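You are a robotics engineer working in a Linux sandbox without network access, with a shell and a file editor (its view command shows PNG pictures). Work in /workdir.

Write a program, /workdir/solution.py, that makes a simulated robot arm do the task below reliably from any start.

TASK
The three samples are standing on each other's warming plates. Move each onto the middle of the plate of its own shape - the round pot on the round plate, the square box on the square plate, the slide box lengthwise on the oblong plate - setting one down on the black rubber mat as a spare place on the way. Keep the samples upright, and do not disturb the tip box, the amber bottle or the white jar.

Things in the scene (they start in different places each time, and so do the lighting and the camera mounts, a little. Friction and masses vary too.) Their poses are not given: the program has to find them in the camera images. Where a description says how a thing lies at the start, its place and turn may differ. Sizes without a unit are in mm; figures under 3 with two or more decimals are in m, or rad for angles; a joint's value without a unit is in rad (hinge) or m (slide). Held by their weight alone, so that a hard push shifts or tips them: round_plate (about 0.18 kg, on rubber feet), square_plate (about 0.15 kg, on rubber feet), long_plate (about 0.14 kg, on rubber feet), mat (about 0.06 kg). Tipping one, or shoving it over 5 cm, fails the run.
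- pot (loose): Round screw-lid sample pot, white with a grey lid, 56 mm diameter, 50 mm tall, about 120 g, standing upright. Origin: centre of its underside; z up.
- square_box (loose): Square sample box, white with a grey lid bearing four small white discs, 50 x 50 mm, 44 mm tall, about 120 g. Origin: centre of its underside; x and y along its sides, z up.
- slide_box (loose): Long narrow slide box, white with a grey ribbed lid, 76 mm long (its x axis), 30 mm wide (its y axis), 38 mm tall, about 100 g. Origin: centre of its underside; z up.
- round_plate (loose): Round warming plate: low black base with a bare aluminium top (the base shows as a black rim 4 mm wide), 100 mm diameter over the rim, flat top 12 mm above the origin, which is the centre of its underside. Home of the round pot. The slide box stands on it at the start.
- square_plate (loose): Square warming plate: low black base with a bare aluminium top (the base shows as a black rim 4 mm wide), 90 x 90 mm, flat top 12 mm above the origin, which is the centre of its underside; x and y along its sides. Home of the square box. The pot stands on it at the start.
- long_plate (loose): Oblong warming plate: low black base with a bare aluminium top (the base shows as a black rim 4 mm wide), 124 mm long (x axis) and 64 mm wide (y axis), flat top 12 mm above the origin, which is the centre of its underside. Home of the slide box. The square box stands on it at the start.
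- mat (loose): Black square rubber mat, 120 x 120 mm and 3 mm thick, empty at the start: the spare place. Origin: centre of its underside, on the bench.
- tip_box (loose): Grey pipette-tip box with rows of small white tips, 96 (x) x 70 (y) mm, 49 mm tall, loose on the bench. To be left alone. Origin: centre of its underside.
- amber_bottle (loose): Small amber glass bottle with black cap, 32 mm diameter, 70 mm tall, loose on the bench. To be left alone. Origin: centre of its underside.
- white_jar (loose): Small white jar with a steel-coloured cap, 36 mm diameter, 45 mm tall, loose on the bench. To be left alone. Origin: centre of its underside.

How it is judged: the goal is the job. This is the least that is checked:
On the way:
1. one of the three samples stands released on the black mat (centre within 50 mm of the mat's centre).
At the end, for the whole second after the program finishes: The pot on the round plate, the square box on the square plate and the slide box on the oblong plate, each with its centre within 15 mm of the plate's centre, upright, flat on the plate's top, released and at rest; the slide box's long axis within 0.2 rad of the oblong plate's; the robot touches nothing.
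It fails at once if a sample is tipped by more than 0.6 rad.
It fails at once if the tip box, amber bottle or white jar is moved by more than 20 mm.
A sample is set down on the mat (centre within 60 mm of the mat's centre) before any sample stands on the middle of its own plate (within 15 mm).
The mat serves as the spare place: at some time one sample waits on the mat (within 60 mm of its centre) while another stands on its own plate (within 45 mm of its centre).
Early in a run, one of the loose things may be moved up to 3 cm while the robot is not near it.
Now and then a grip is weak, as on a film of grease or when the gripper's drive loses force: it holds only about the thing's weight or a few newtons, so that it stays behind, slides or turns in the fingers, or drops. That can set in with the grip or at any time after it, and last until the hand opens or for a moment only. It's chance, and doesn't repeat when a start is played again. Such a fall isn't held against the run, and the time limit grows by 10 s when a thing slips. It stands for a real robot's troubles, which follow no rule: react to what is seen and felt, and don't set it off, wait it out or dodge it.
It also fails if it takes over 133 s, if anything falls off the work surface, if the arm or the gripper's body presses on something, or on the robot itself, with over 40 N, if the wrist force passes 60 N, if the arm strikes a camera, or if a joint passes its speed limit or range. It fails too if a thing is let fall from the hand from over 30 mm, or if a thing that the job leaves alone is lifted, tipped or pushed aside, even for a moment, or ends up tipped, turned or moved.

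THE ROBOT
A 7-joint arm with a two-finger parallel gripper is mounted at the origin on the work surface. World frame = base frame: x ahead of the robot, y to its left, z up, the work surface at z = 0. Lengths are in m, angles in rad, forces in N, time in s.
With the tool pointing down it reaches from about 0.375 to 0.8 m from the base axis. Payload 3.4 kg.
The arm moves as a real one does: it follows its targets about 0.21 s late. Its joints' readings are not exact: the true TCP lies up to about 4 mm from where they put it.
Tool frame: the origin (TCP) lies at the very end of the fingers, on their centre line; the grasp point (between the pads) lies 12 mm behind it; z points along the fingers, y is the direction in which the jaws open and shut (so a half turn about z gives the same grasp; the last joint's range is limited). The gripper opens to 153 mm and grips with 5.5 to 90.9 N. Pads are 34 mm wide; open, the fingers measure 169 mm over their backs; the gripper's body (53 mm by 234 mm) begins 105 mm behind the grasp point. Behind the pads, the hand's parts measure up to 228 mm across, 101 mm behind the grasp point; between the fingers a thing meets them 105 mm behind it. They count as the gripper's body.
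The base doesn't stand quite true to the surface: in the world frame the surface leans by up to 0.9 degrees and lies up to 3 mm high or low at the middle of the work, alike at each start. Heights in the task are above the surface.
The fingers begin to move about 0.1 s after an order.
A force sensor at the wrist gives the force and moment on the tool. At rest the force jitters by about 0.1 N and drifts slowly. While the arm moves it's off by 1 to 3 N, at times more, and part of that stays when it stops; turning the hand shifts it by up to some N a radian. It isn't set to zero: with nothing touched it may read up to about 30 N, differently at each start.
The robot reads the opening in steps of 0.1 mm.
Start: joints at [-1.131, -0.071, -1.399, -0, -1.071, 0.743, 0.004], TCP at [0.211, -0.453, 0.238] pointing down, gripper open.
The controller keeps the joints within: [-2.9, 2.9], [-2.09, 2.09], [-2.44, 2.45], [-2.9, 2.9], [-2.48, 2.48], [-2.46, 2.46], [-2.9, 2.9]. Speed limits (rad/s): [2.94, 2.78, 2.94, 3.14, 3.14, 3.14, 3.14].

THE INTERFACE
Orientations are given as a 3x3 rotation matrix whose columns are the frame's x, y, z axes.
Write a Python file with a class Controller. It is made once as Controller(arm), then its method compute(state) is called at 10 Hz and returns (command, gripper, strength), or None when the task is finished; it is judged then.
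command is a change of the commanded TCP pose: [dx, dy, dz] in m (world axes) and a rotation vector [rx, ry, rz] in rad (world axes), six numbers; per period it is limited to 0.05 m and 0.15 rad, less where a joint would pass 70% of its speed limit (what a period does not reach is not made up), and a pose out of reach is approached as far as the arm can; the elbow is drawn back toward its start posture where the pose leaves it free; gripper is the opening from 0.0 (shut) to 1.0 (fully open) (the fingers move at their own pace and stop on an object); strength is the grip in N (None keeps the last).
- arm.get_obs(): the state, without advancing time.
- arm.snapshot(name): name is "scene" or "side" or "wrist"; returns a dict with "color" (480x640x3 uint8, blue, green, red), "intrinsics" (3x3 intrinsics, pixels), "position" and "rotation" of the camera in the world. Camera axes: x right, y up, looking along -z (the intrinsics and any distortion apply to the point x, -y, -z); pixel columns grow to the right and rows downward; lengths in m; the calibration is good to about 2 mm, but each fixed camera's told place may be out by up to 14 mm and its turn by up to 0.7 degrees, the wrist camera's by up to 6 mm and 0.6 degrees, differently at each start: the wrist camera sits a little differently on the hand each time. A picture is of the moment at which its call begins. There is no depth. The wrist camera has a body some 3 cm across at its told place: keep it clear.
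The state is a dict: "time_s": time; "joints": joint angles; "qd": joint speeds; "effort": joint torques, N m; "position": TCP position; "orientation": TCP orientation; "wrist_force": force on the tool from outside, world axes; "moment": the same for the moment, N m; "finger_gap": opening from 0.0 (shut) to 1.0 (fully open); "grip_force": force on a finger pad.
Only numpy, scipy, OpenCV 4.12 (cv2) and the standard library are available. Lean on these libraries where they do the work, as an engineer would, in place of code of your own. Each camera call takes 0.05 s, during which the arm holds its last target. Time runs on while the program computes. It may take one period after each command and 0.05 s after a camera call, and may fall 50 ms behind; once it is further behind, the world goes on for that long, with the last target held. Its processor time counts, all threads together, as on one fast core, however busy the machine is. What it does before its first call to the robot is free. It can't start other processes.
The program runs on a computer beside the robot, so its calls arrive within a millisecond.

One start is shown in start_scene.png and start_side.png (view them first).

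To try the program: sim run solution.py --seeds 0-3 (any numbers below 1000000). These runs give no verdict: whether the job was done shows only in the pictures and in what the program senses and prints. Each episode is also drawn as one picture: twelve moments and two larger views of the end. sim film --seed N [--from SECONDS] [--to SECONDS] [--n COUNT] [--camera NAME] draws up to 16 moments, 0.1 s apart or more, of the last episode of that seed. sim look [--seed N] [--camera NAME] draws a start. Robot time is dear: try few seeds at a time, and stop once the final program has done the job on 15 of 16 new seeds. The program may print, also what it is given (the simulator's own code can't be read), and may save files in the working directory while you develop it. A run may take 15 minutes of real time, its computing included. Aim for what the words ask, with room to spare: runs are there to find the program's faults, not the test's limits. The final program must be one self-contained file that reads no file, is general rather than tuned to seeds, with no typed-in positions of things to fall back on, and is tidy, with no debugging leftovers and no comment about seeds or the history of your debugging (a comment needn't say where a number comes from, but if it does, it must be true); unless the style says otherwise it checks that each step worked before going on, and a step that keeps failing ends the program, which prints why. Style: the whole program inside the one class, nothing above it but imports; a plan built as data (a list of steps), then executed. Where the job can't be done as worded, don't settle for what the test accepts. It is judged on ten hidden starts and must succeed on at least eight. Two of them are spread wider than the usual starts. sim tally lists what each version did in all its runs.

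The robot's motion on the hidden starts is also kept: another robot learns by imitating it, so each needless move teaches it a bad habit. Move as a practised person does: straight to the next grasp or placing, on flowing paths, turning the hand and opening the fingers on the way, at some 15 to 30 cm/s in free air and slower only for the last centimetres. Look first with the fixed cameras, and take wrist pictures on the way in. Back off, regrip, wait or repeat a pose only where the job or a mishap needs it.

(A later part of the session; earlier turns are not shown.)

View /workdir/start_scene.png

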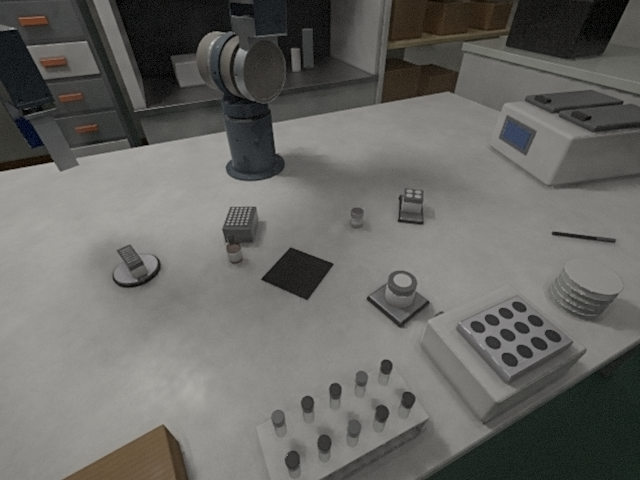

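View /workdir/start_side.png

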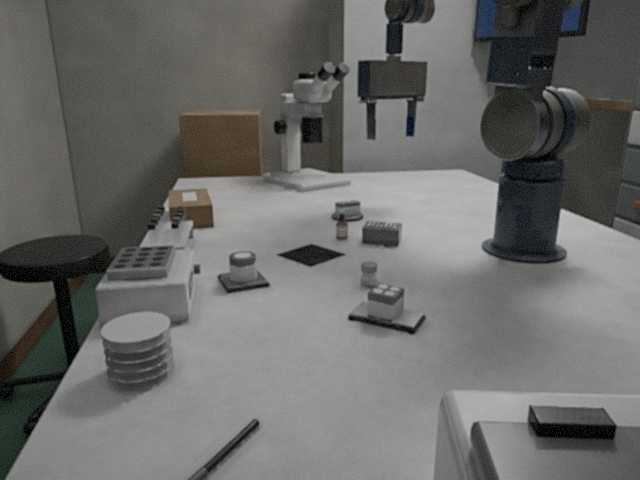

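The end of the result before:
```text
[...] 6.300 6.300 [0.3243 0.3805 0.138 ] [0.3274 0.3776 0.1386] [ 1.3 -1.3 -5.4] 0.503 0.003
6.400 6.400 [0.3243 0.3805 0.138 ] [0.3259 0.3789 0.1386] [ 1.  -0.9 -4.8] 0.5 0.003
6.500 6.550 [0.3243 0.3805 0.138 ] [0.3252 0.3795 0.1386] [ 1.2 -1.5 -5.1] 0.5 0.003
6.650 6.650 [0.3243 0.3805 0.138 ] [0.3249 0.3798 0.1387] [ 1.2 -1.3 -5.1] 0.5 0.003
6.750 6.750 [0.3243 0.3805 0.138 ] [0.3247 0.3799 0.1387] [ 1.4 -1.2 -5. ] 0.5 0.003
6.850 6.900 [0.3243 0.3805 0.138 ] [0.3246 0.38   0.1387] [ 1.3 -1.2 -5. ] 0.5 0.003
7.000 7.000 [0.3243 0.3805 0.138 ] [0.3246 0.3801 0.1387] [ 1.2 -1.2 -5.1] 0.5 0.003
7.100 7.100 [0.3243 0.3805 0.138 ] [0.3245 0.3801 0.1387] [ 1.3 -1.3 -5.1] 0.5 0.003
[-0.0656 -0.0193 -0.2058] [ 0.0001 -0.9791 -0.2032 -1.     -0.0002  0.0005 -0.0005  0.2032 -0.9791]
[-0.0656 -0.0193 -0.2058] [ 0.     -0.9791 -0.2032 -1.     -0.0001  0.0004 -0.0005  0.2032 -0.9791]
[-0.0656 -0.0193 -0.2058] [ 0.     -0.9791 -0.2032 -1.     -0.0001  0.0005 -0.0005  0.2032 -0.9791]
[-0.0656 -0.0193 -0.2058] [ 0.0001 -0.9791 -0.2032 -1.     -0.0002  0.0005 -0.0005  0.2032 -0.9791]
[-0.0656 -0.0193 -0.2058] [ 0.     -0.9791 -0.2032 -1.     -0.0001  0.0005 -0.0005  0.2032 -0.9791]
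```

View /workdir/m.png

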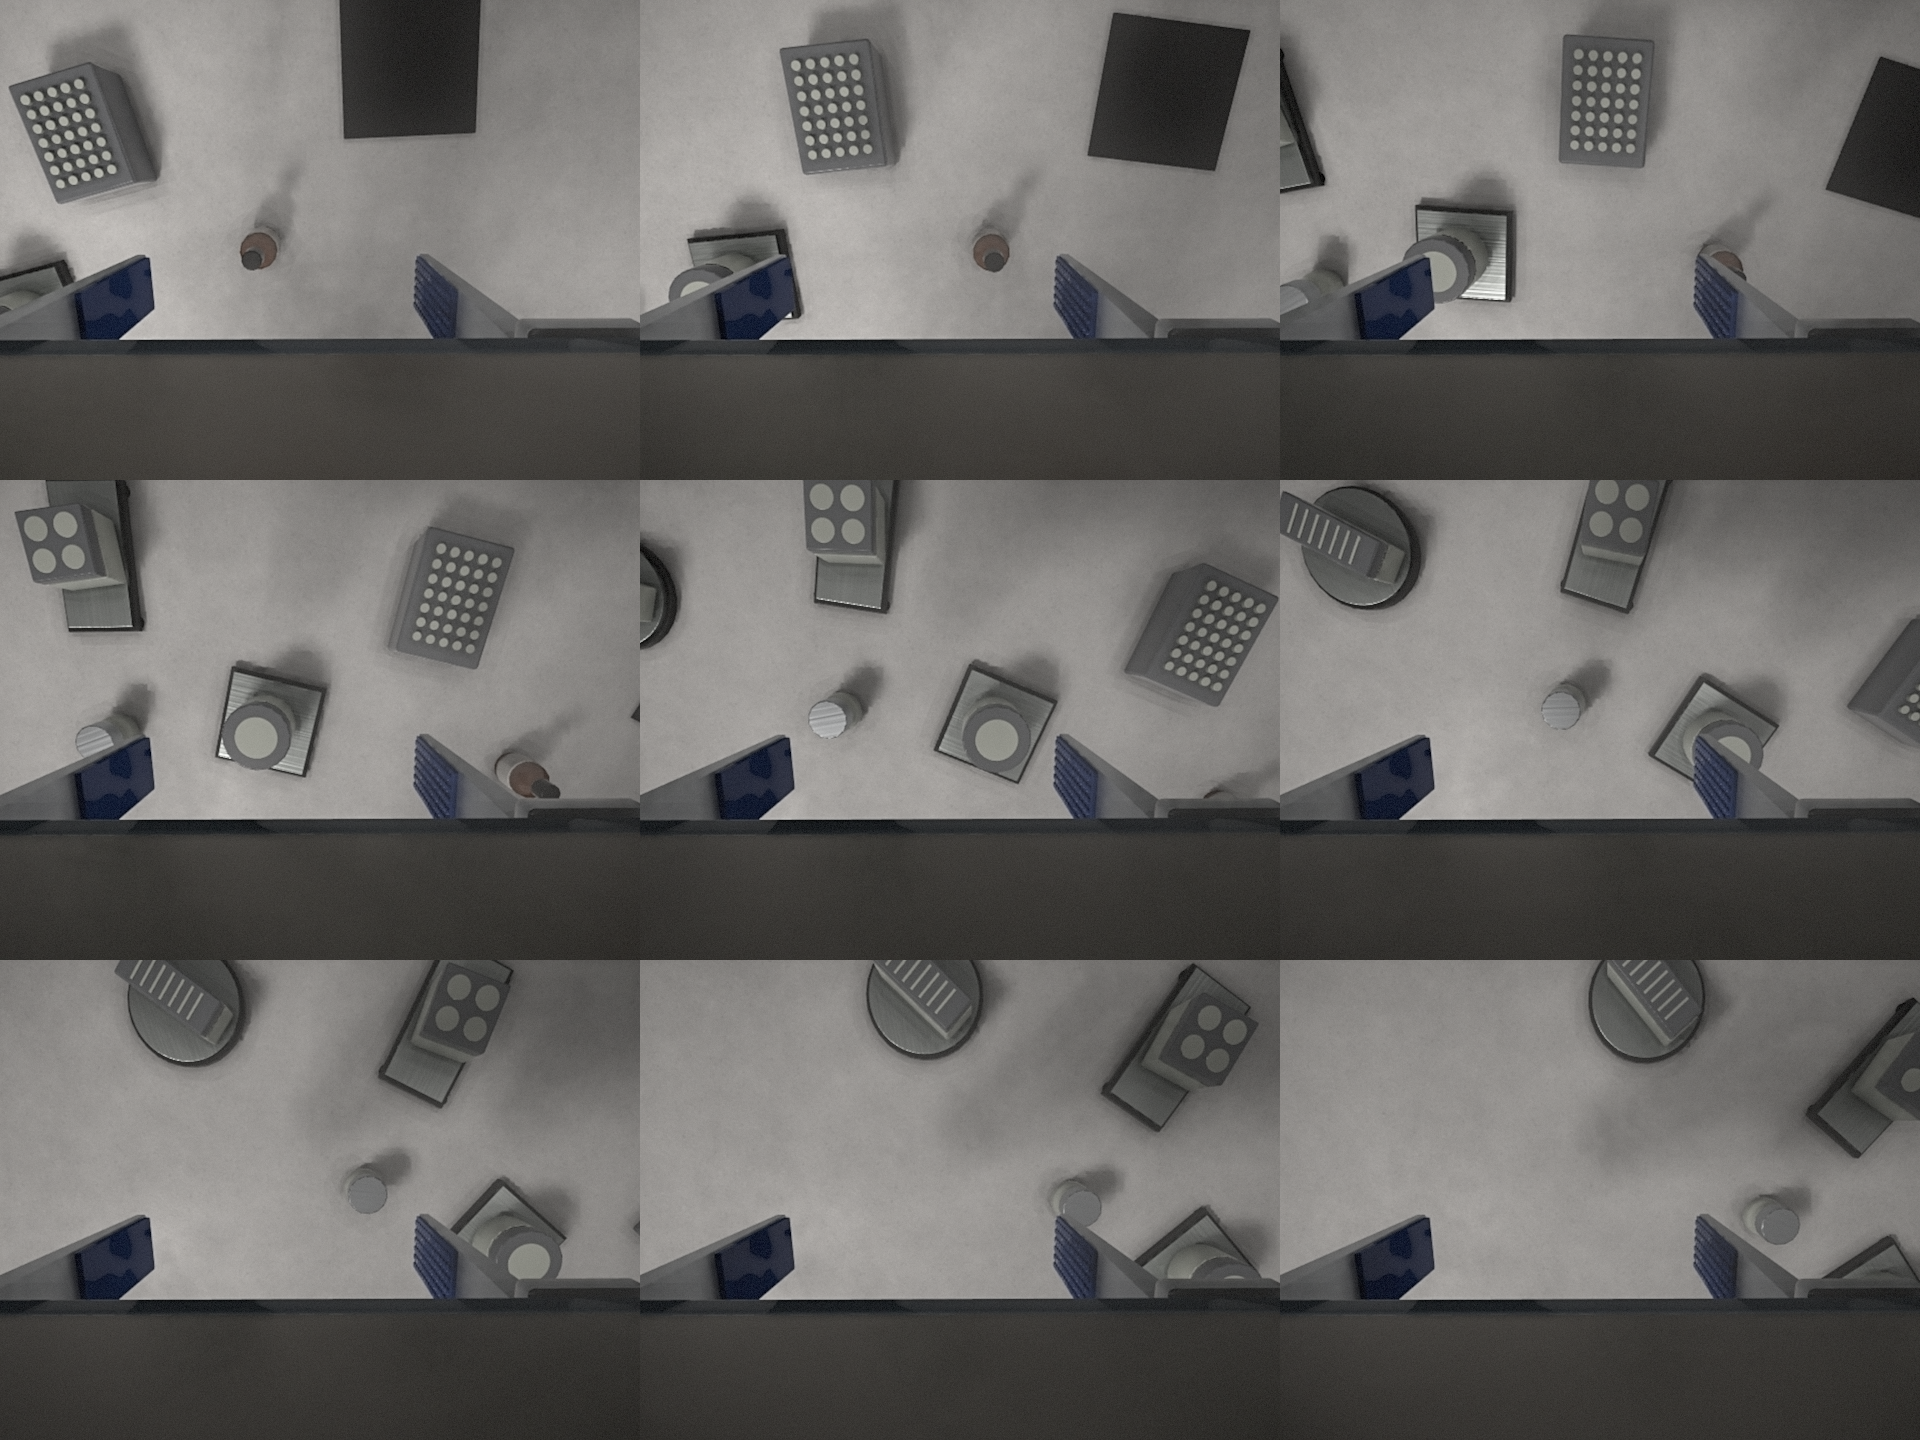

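```bash
cd /workdir; python3 - <<'E'
import pickle,cv2,numpy as np
def Z(im,x,y,w=160,h=160,s=4): return cv2.resize(cv2.convertScaleAbs(im[y:y+h,x:x+w],alpha=1.5),None,fx=s,fy=s,interpolation=cv2.INTER_CUBIC)
log,pics=pickle.load(open('data/f01.pkl','rb'))
P=[p['color'] for o,p in pics]
cv2.imwrite('m.png',np.vstack([np.hstack([Z(P[10],190,160),Z(P[10],0,0),Z(P[12],0,0)]),np.hstack([Z(P[14],40,200),Z(P[14],390,200),Z(P[9],100,170)])]))
for s in (2,3,4):
    log,pics=pickle.load(open('data/f%02d.pkl'%s,'rb'))
    im=[pics[i][1]['color'][:350] for i in (8,10,12)]
    P.append(np.hstack(im))
cv2.imwrite('m1.png',np.vstack(P[-3:]))
d=pickle.load(open('data/s01.pkl','rb'));e=pickle.load(open('data/s02.pkl','rb'))
cv2.imwrite('m0.png',np.vstack([Z(d['scene']['color'],180,170,320,160,6),Z(e['scene']['color'],150,160,320,160,6)]))
E
```

View /workdir/m.png

View /workdir/m1.png

View /workdir/m0.png

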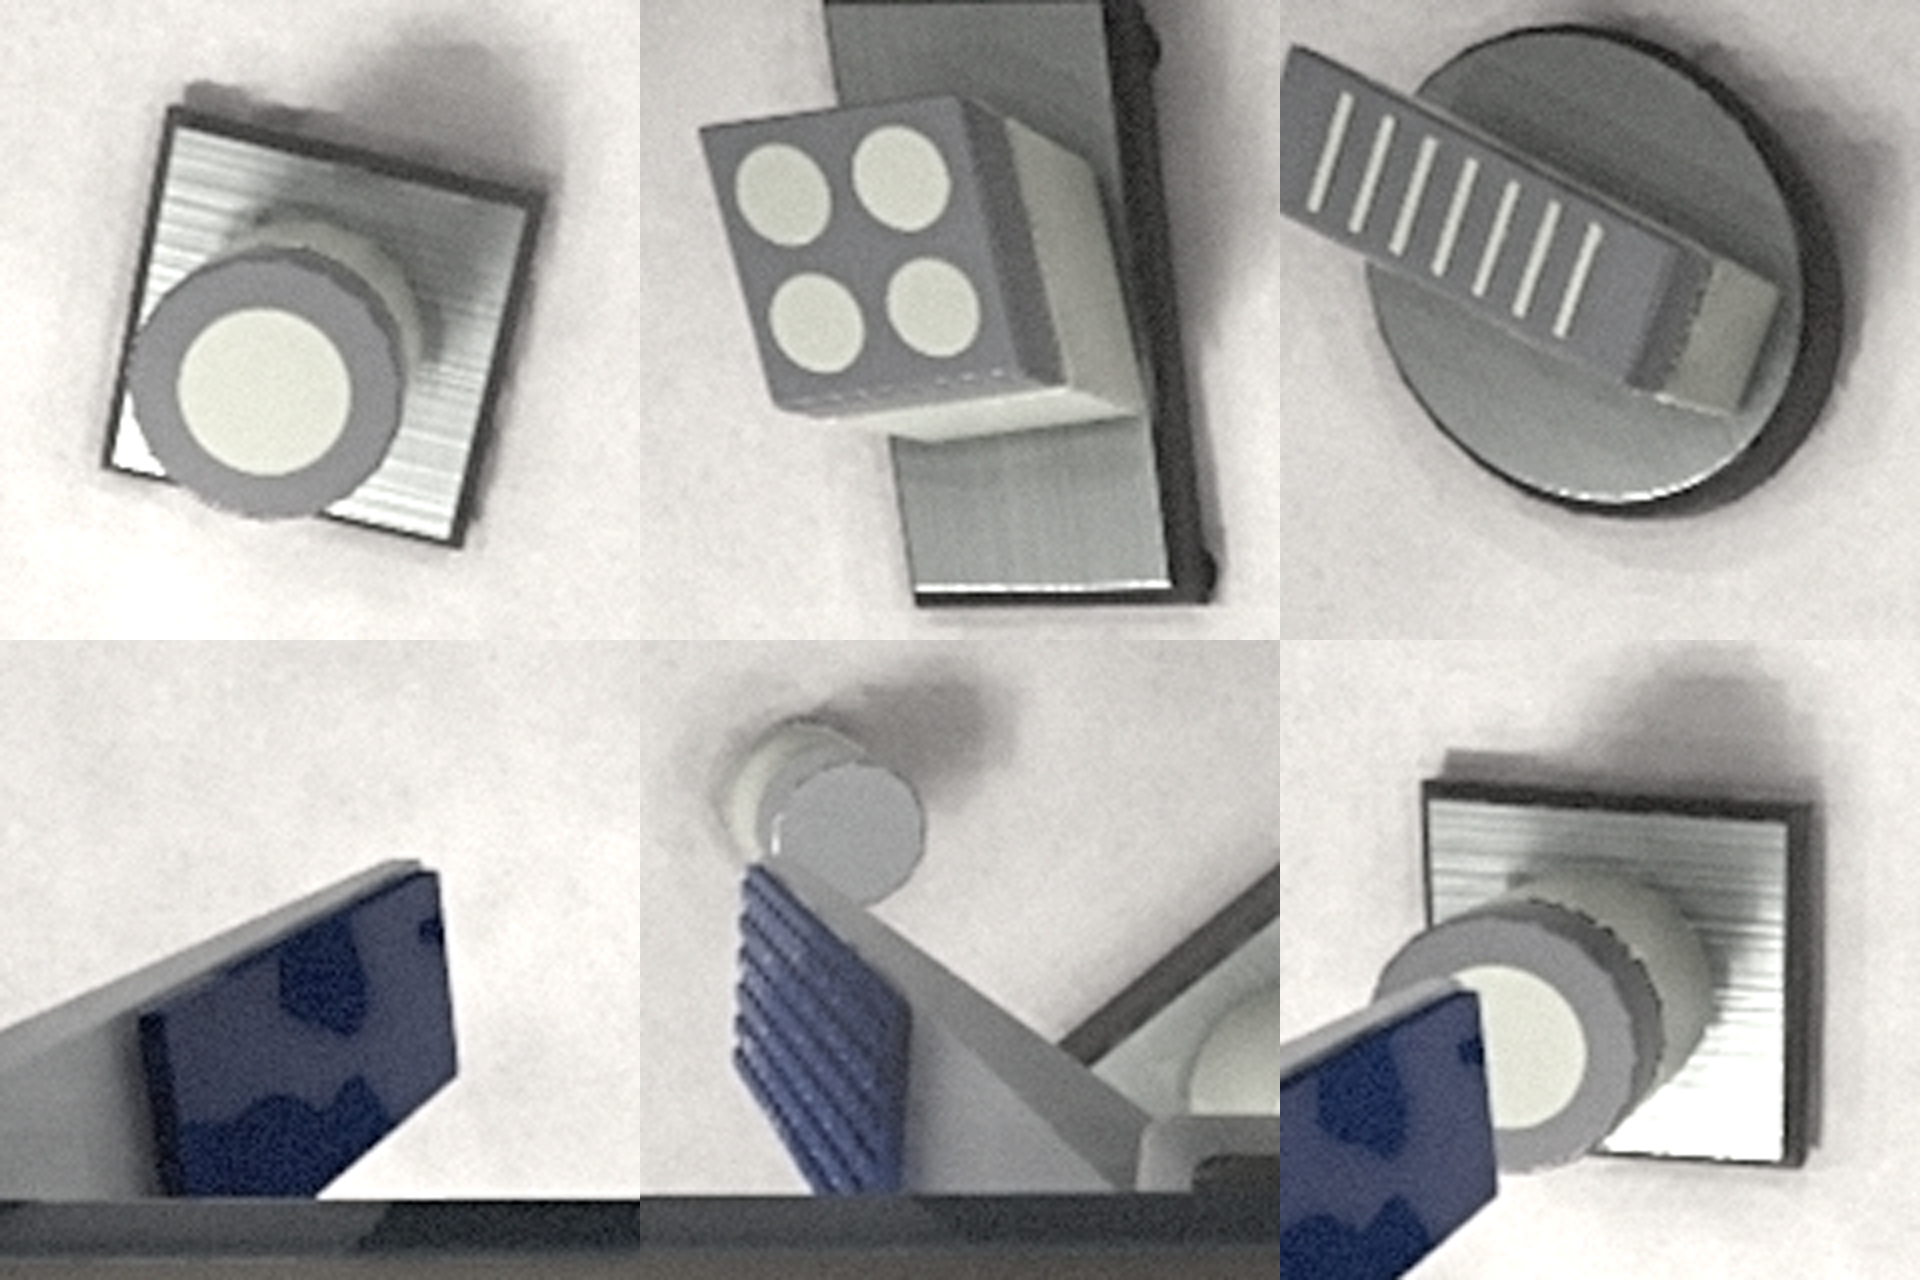

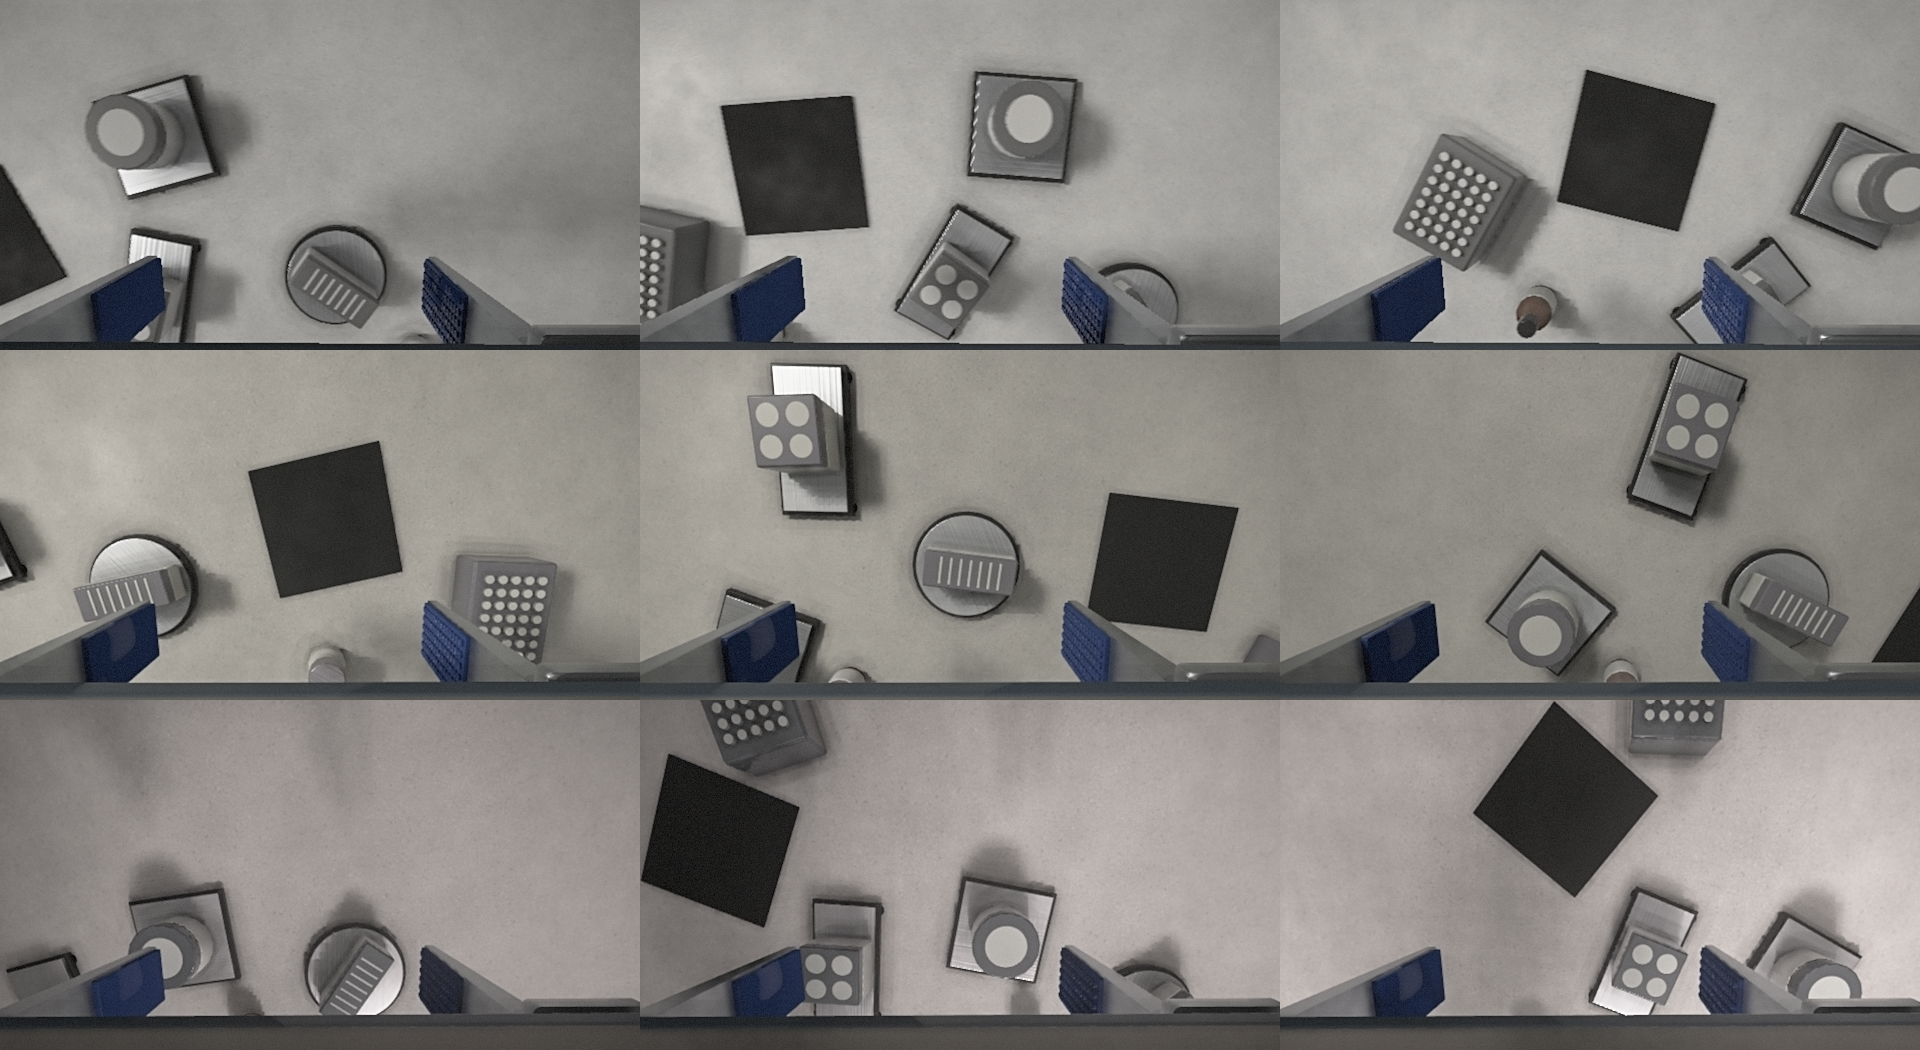

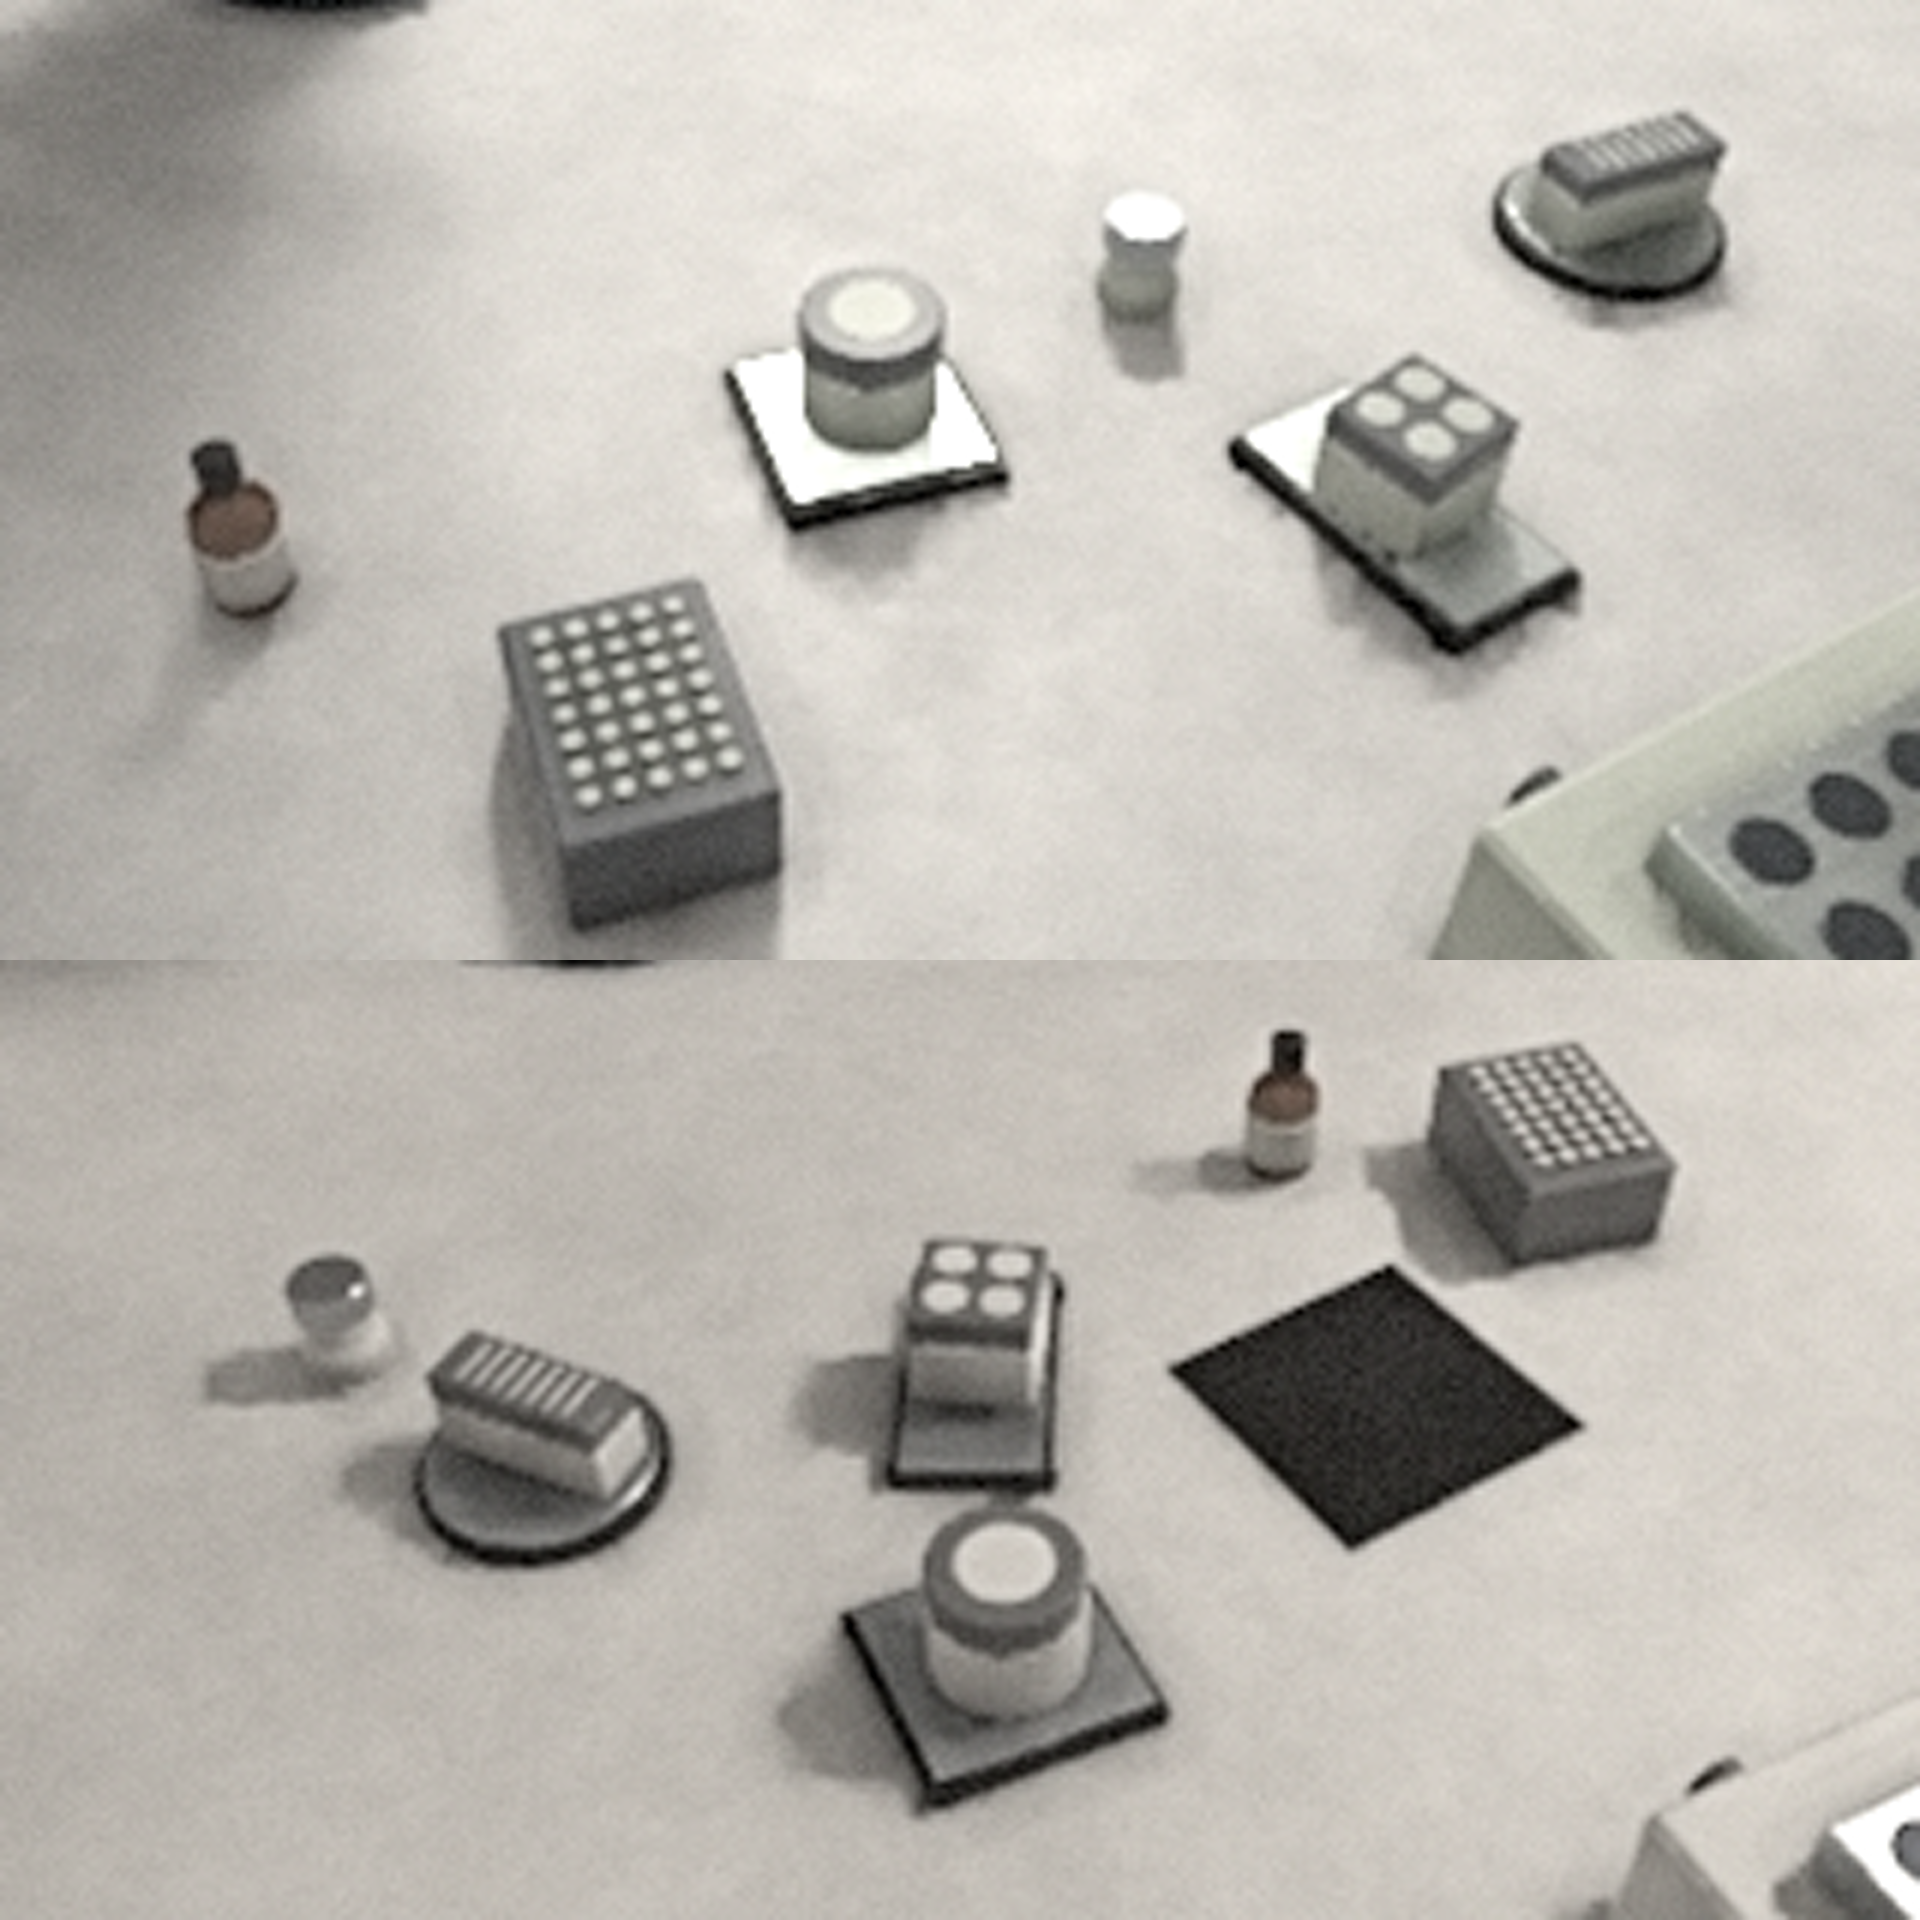

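```bash
cd /workdir; cat > util.py <<'E'
import pickle,cv2,numpy as np
np.set_printoptions(precision=4,suppress=True,linewidth=200)
def Pm(s):
    R=(s['rotation']@np.diag([1,-1,-1])).T
    return s['intrinsics']@np.c_[R,-R@s['position']]
def rect(s,x0,y0,z,w,h,res):
    H=Pm(s)@np.array([[res,0,x0],[0,res,y0],[0,0,z],[0,0,1]])
    return cv2.warpPerspective(s['color'],H,(w,h),flags=cv2.INTER_CUBIC|cv2.WARP_INVERSE_MAP)
def back(s,u,v,z):
    d=s['rotation']@np.diag([1,-1,-1])@np.linalg.solve(s['intrinsics'],[u,v,1]); return s['position']+d*(z-s['position'][2])/d[2]
def L(n): return pickle.load(open('data/%s.pkl'%n,'rb'))
E
python3 - <<'E'
from util import *
ims=[rect(L('s%02d'%i)['scene'],0,-.7,0.01,500,700,.002) for i in range(24)]
mn=np.min(ims,0)
a=np.hstack([ims[1],mn,rect(L('s01')['side'],0,-.7,0.01,500,700,.002)])
for k in range(3):
  for r in (.375,.8): cv2.circle(a[:,k*500:k*500+500],(0,350),int(r/.002),(0,0,255),1)
cv2.imwrite('m0.png',a)
log,pics=L('f03'); P=[p for o,p in pics]
out=[]
for i,u,v,z in ((10,325,222,.05),(12,422,72,.056),(12,260,285,.062),(10,325,215,.012),(12,408,85,.012),(12,270,262,.012)):
    c=back(P[i],u,v,z); r=.0002 if z>.02 else .0003; out.append(cv2.convertScaleAbs(rect(P[i],c[0]-250*r,c[1]-250*r,z,500,500,r),alpha=1.4))
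cv2.imwrite('m1.png',np.vstack([np.hstack(out[:3]),np.hstack(out[3:])]))
# heat block corner height
d=L('s01')
def tri(a,pa,b,pb):
    X=cv2.triangulatePoints(Pm(a),Pm(b),np.float64(pa),np.float64(pb)); return (X[:3]/X[3]).ravel()
print(tri(d['scene'],[500,275],d['side'],[207,268]),tri(d['scene'],[427,308],d['side'],[212,240]),tri(d['scene'],[500,286],d['side'],[183,262]))
ims=[]
for i in range(0,24,3):
    w=L('s%02d'%i)['wrist']['color'].astype(np.float32)
    b=(w[...,0]-w[...,2])/(w.sum(2)/3+20)
    ims.append(np.clip(b[240:350,50:500]*300+50,0,255))
cv2.imwrite('m.png',cv2.resize(np.vstack([np.hstack(ims[i:i+2]) for i in range(0,8,2)]),None,fx=2,fy=2))
E
```

View /workdir/m0.png

View /workdir/m1.png

View /workdir/m.png

```text
[0.7779 0.2433 0.0786] [0.7768 0.0709 0.0788] [0.8147 0.2113 0.0843]
[ WARN:0@0.515] global loadsave.cpp:1063 imwrite_ Unsupported depth image for selected encoder is fallbacked to CV_8U.
```

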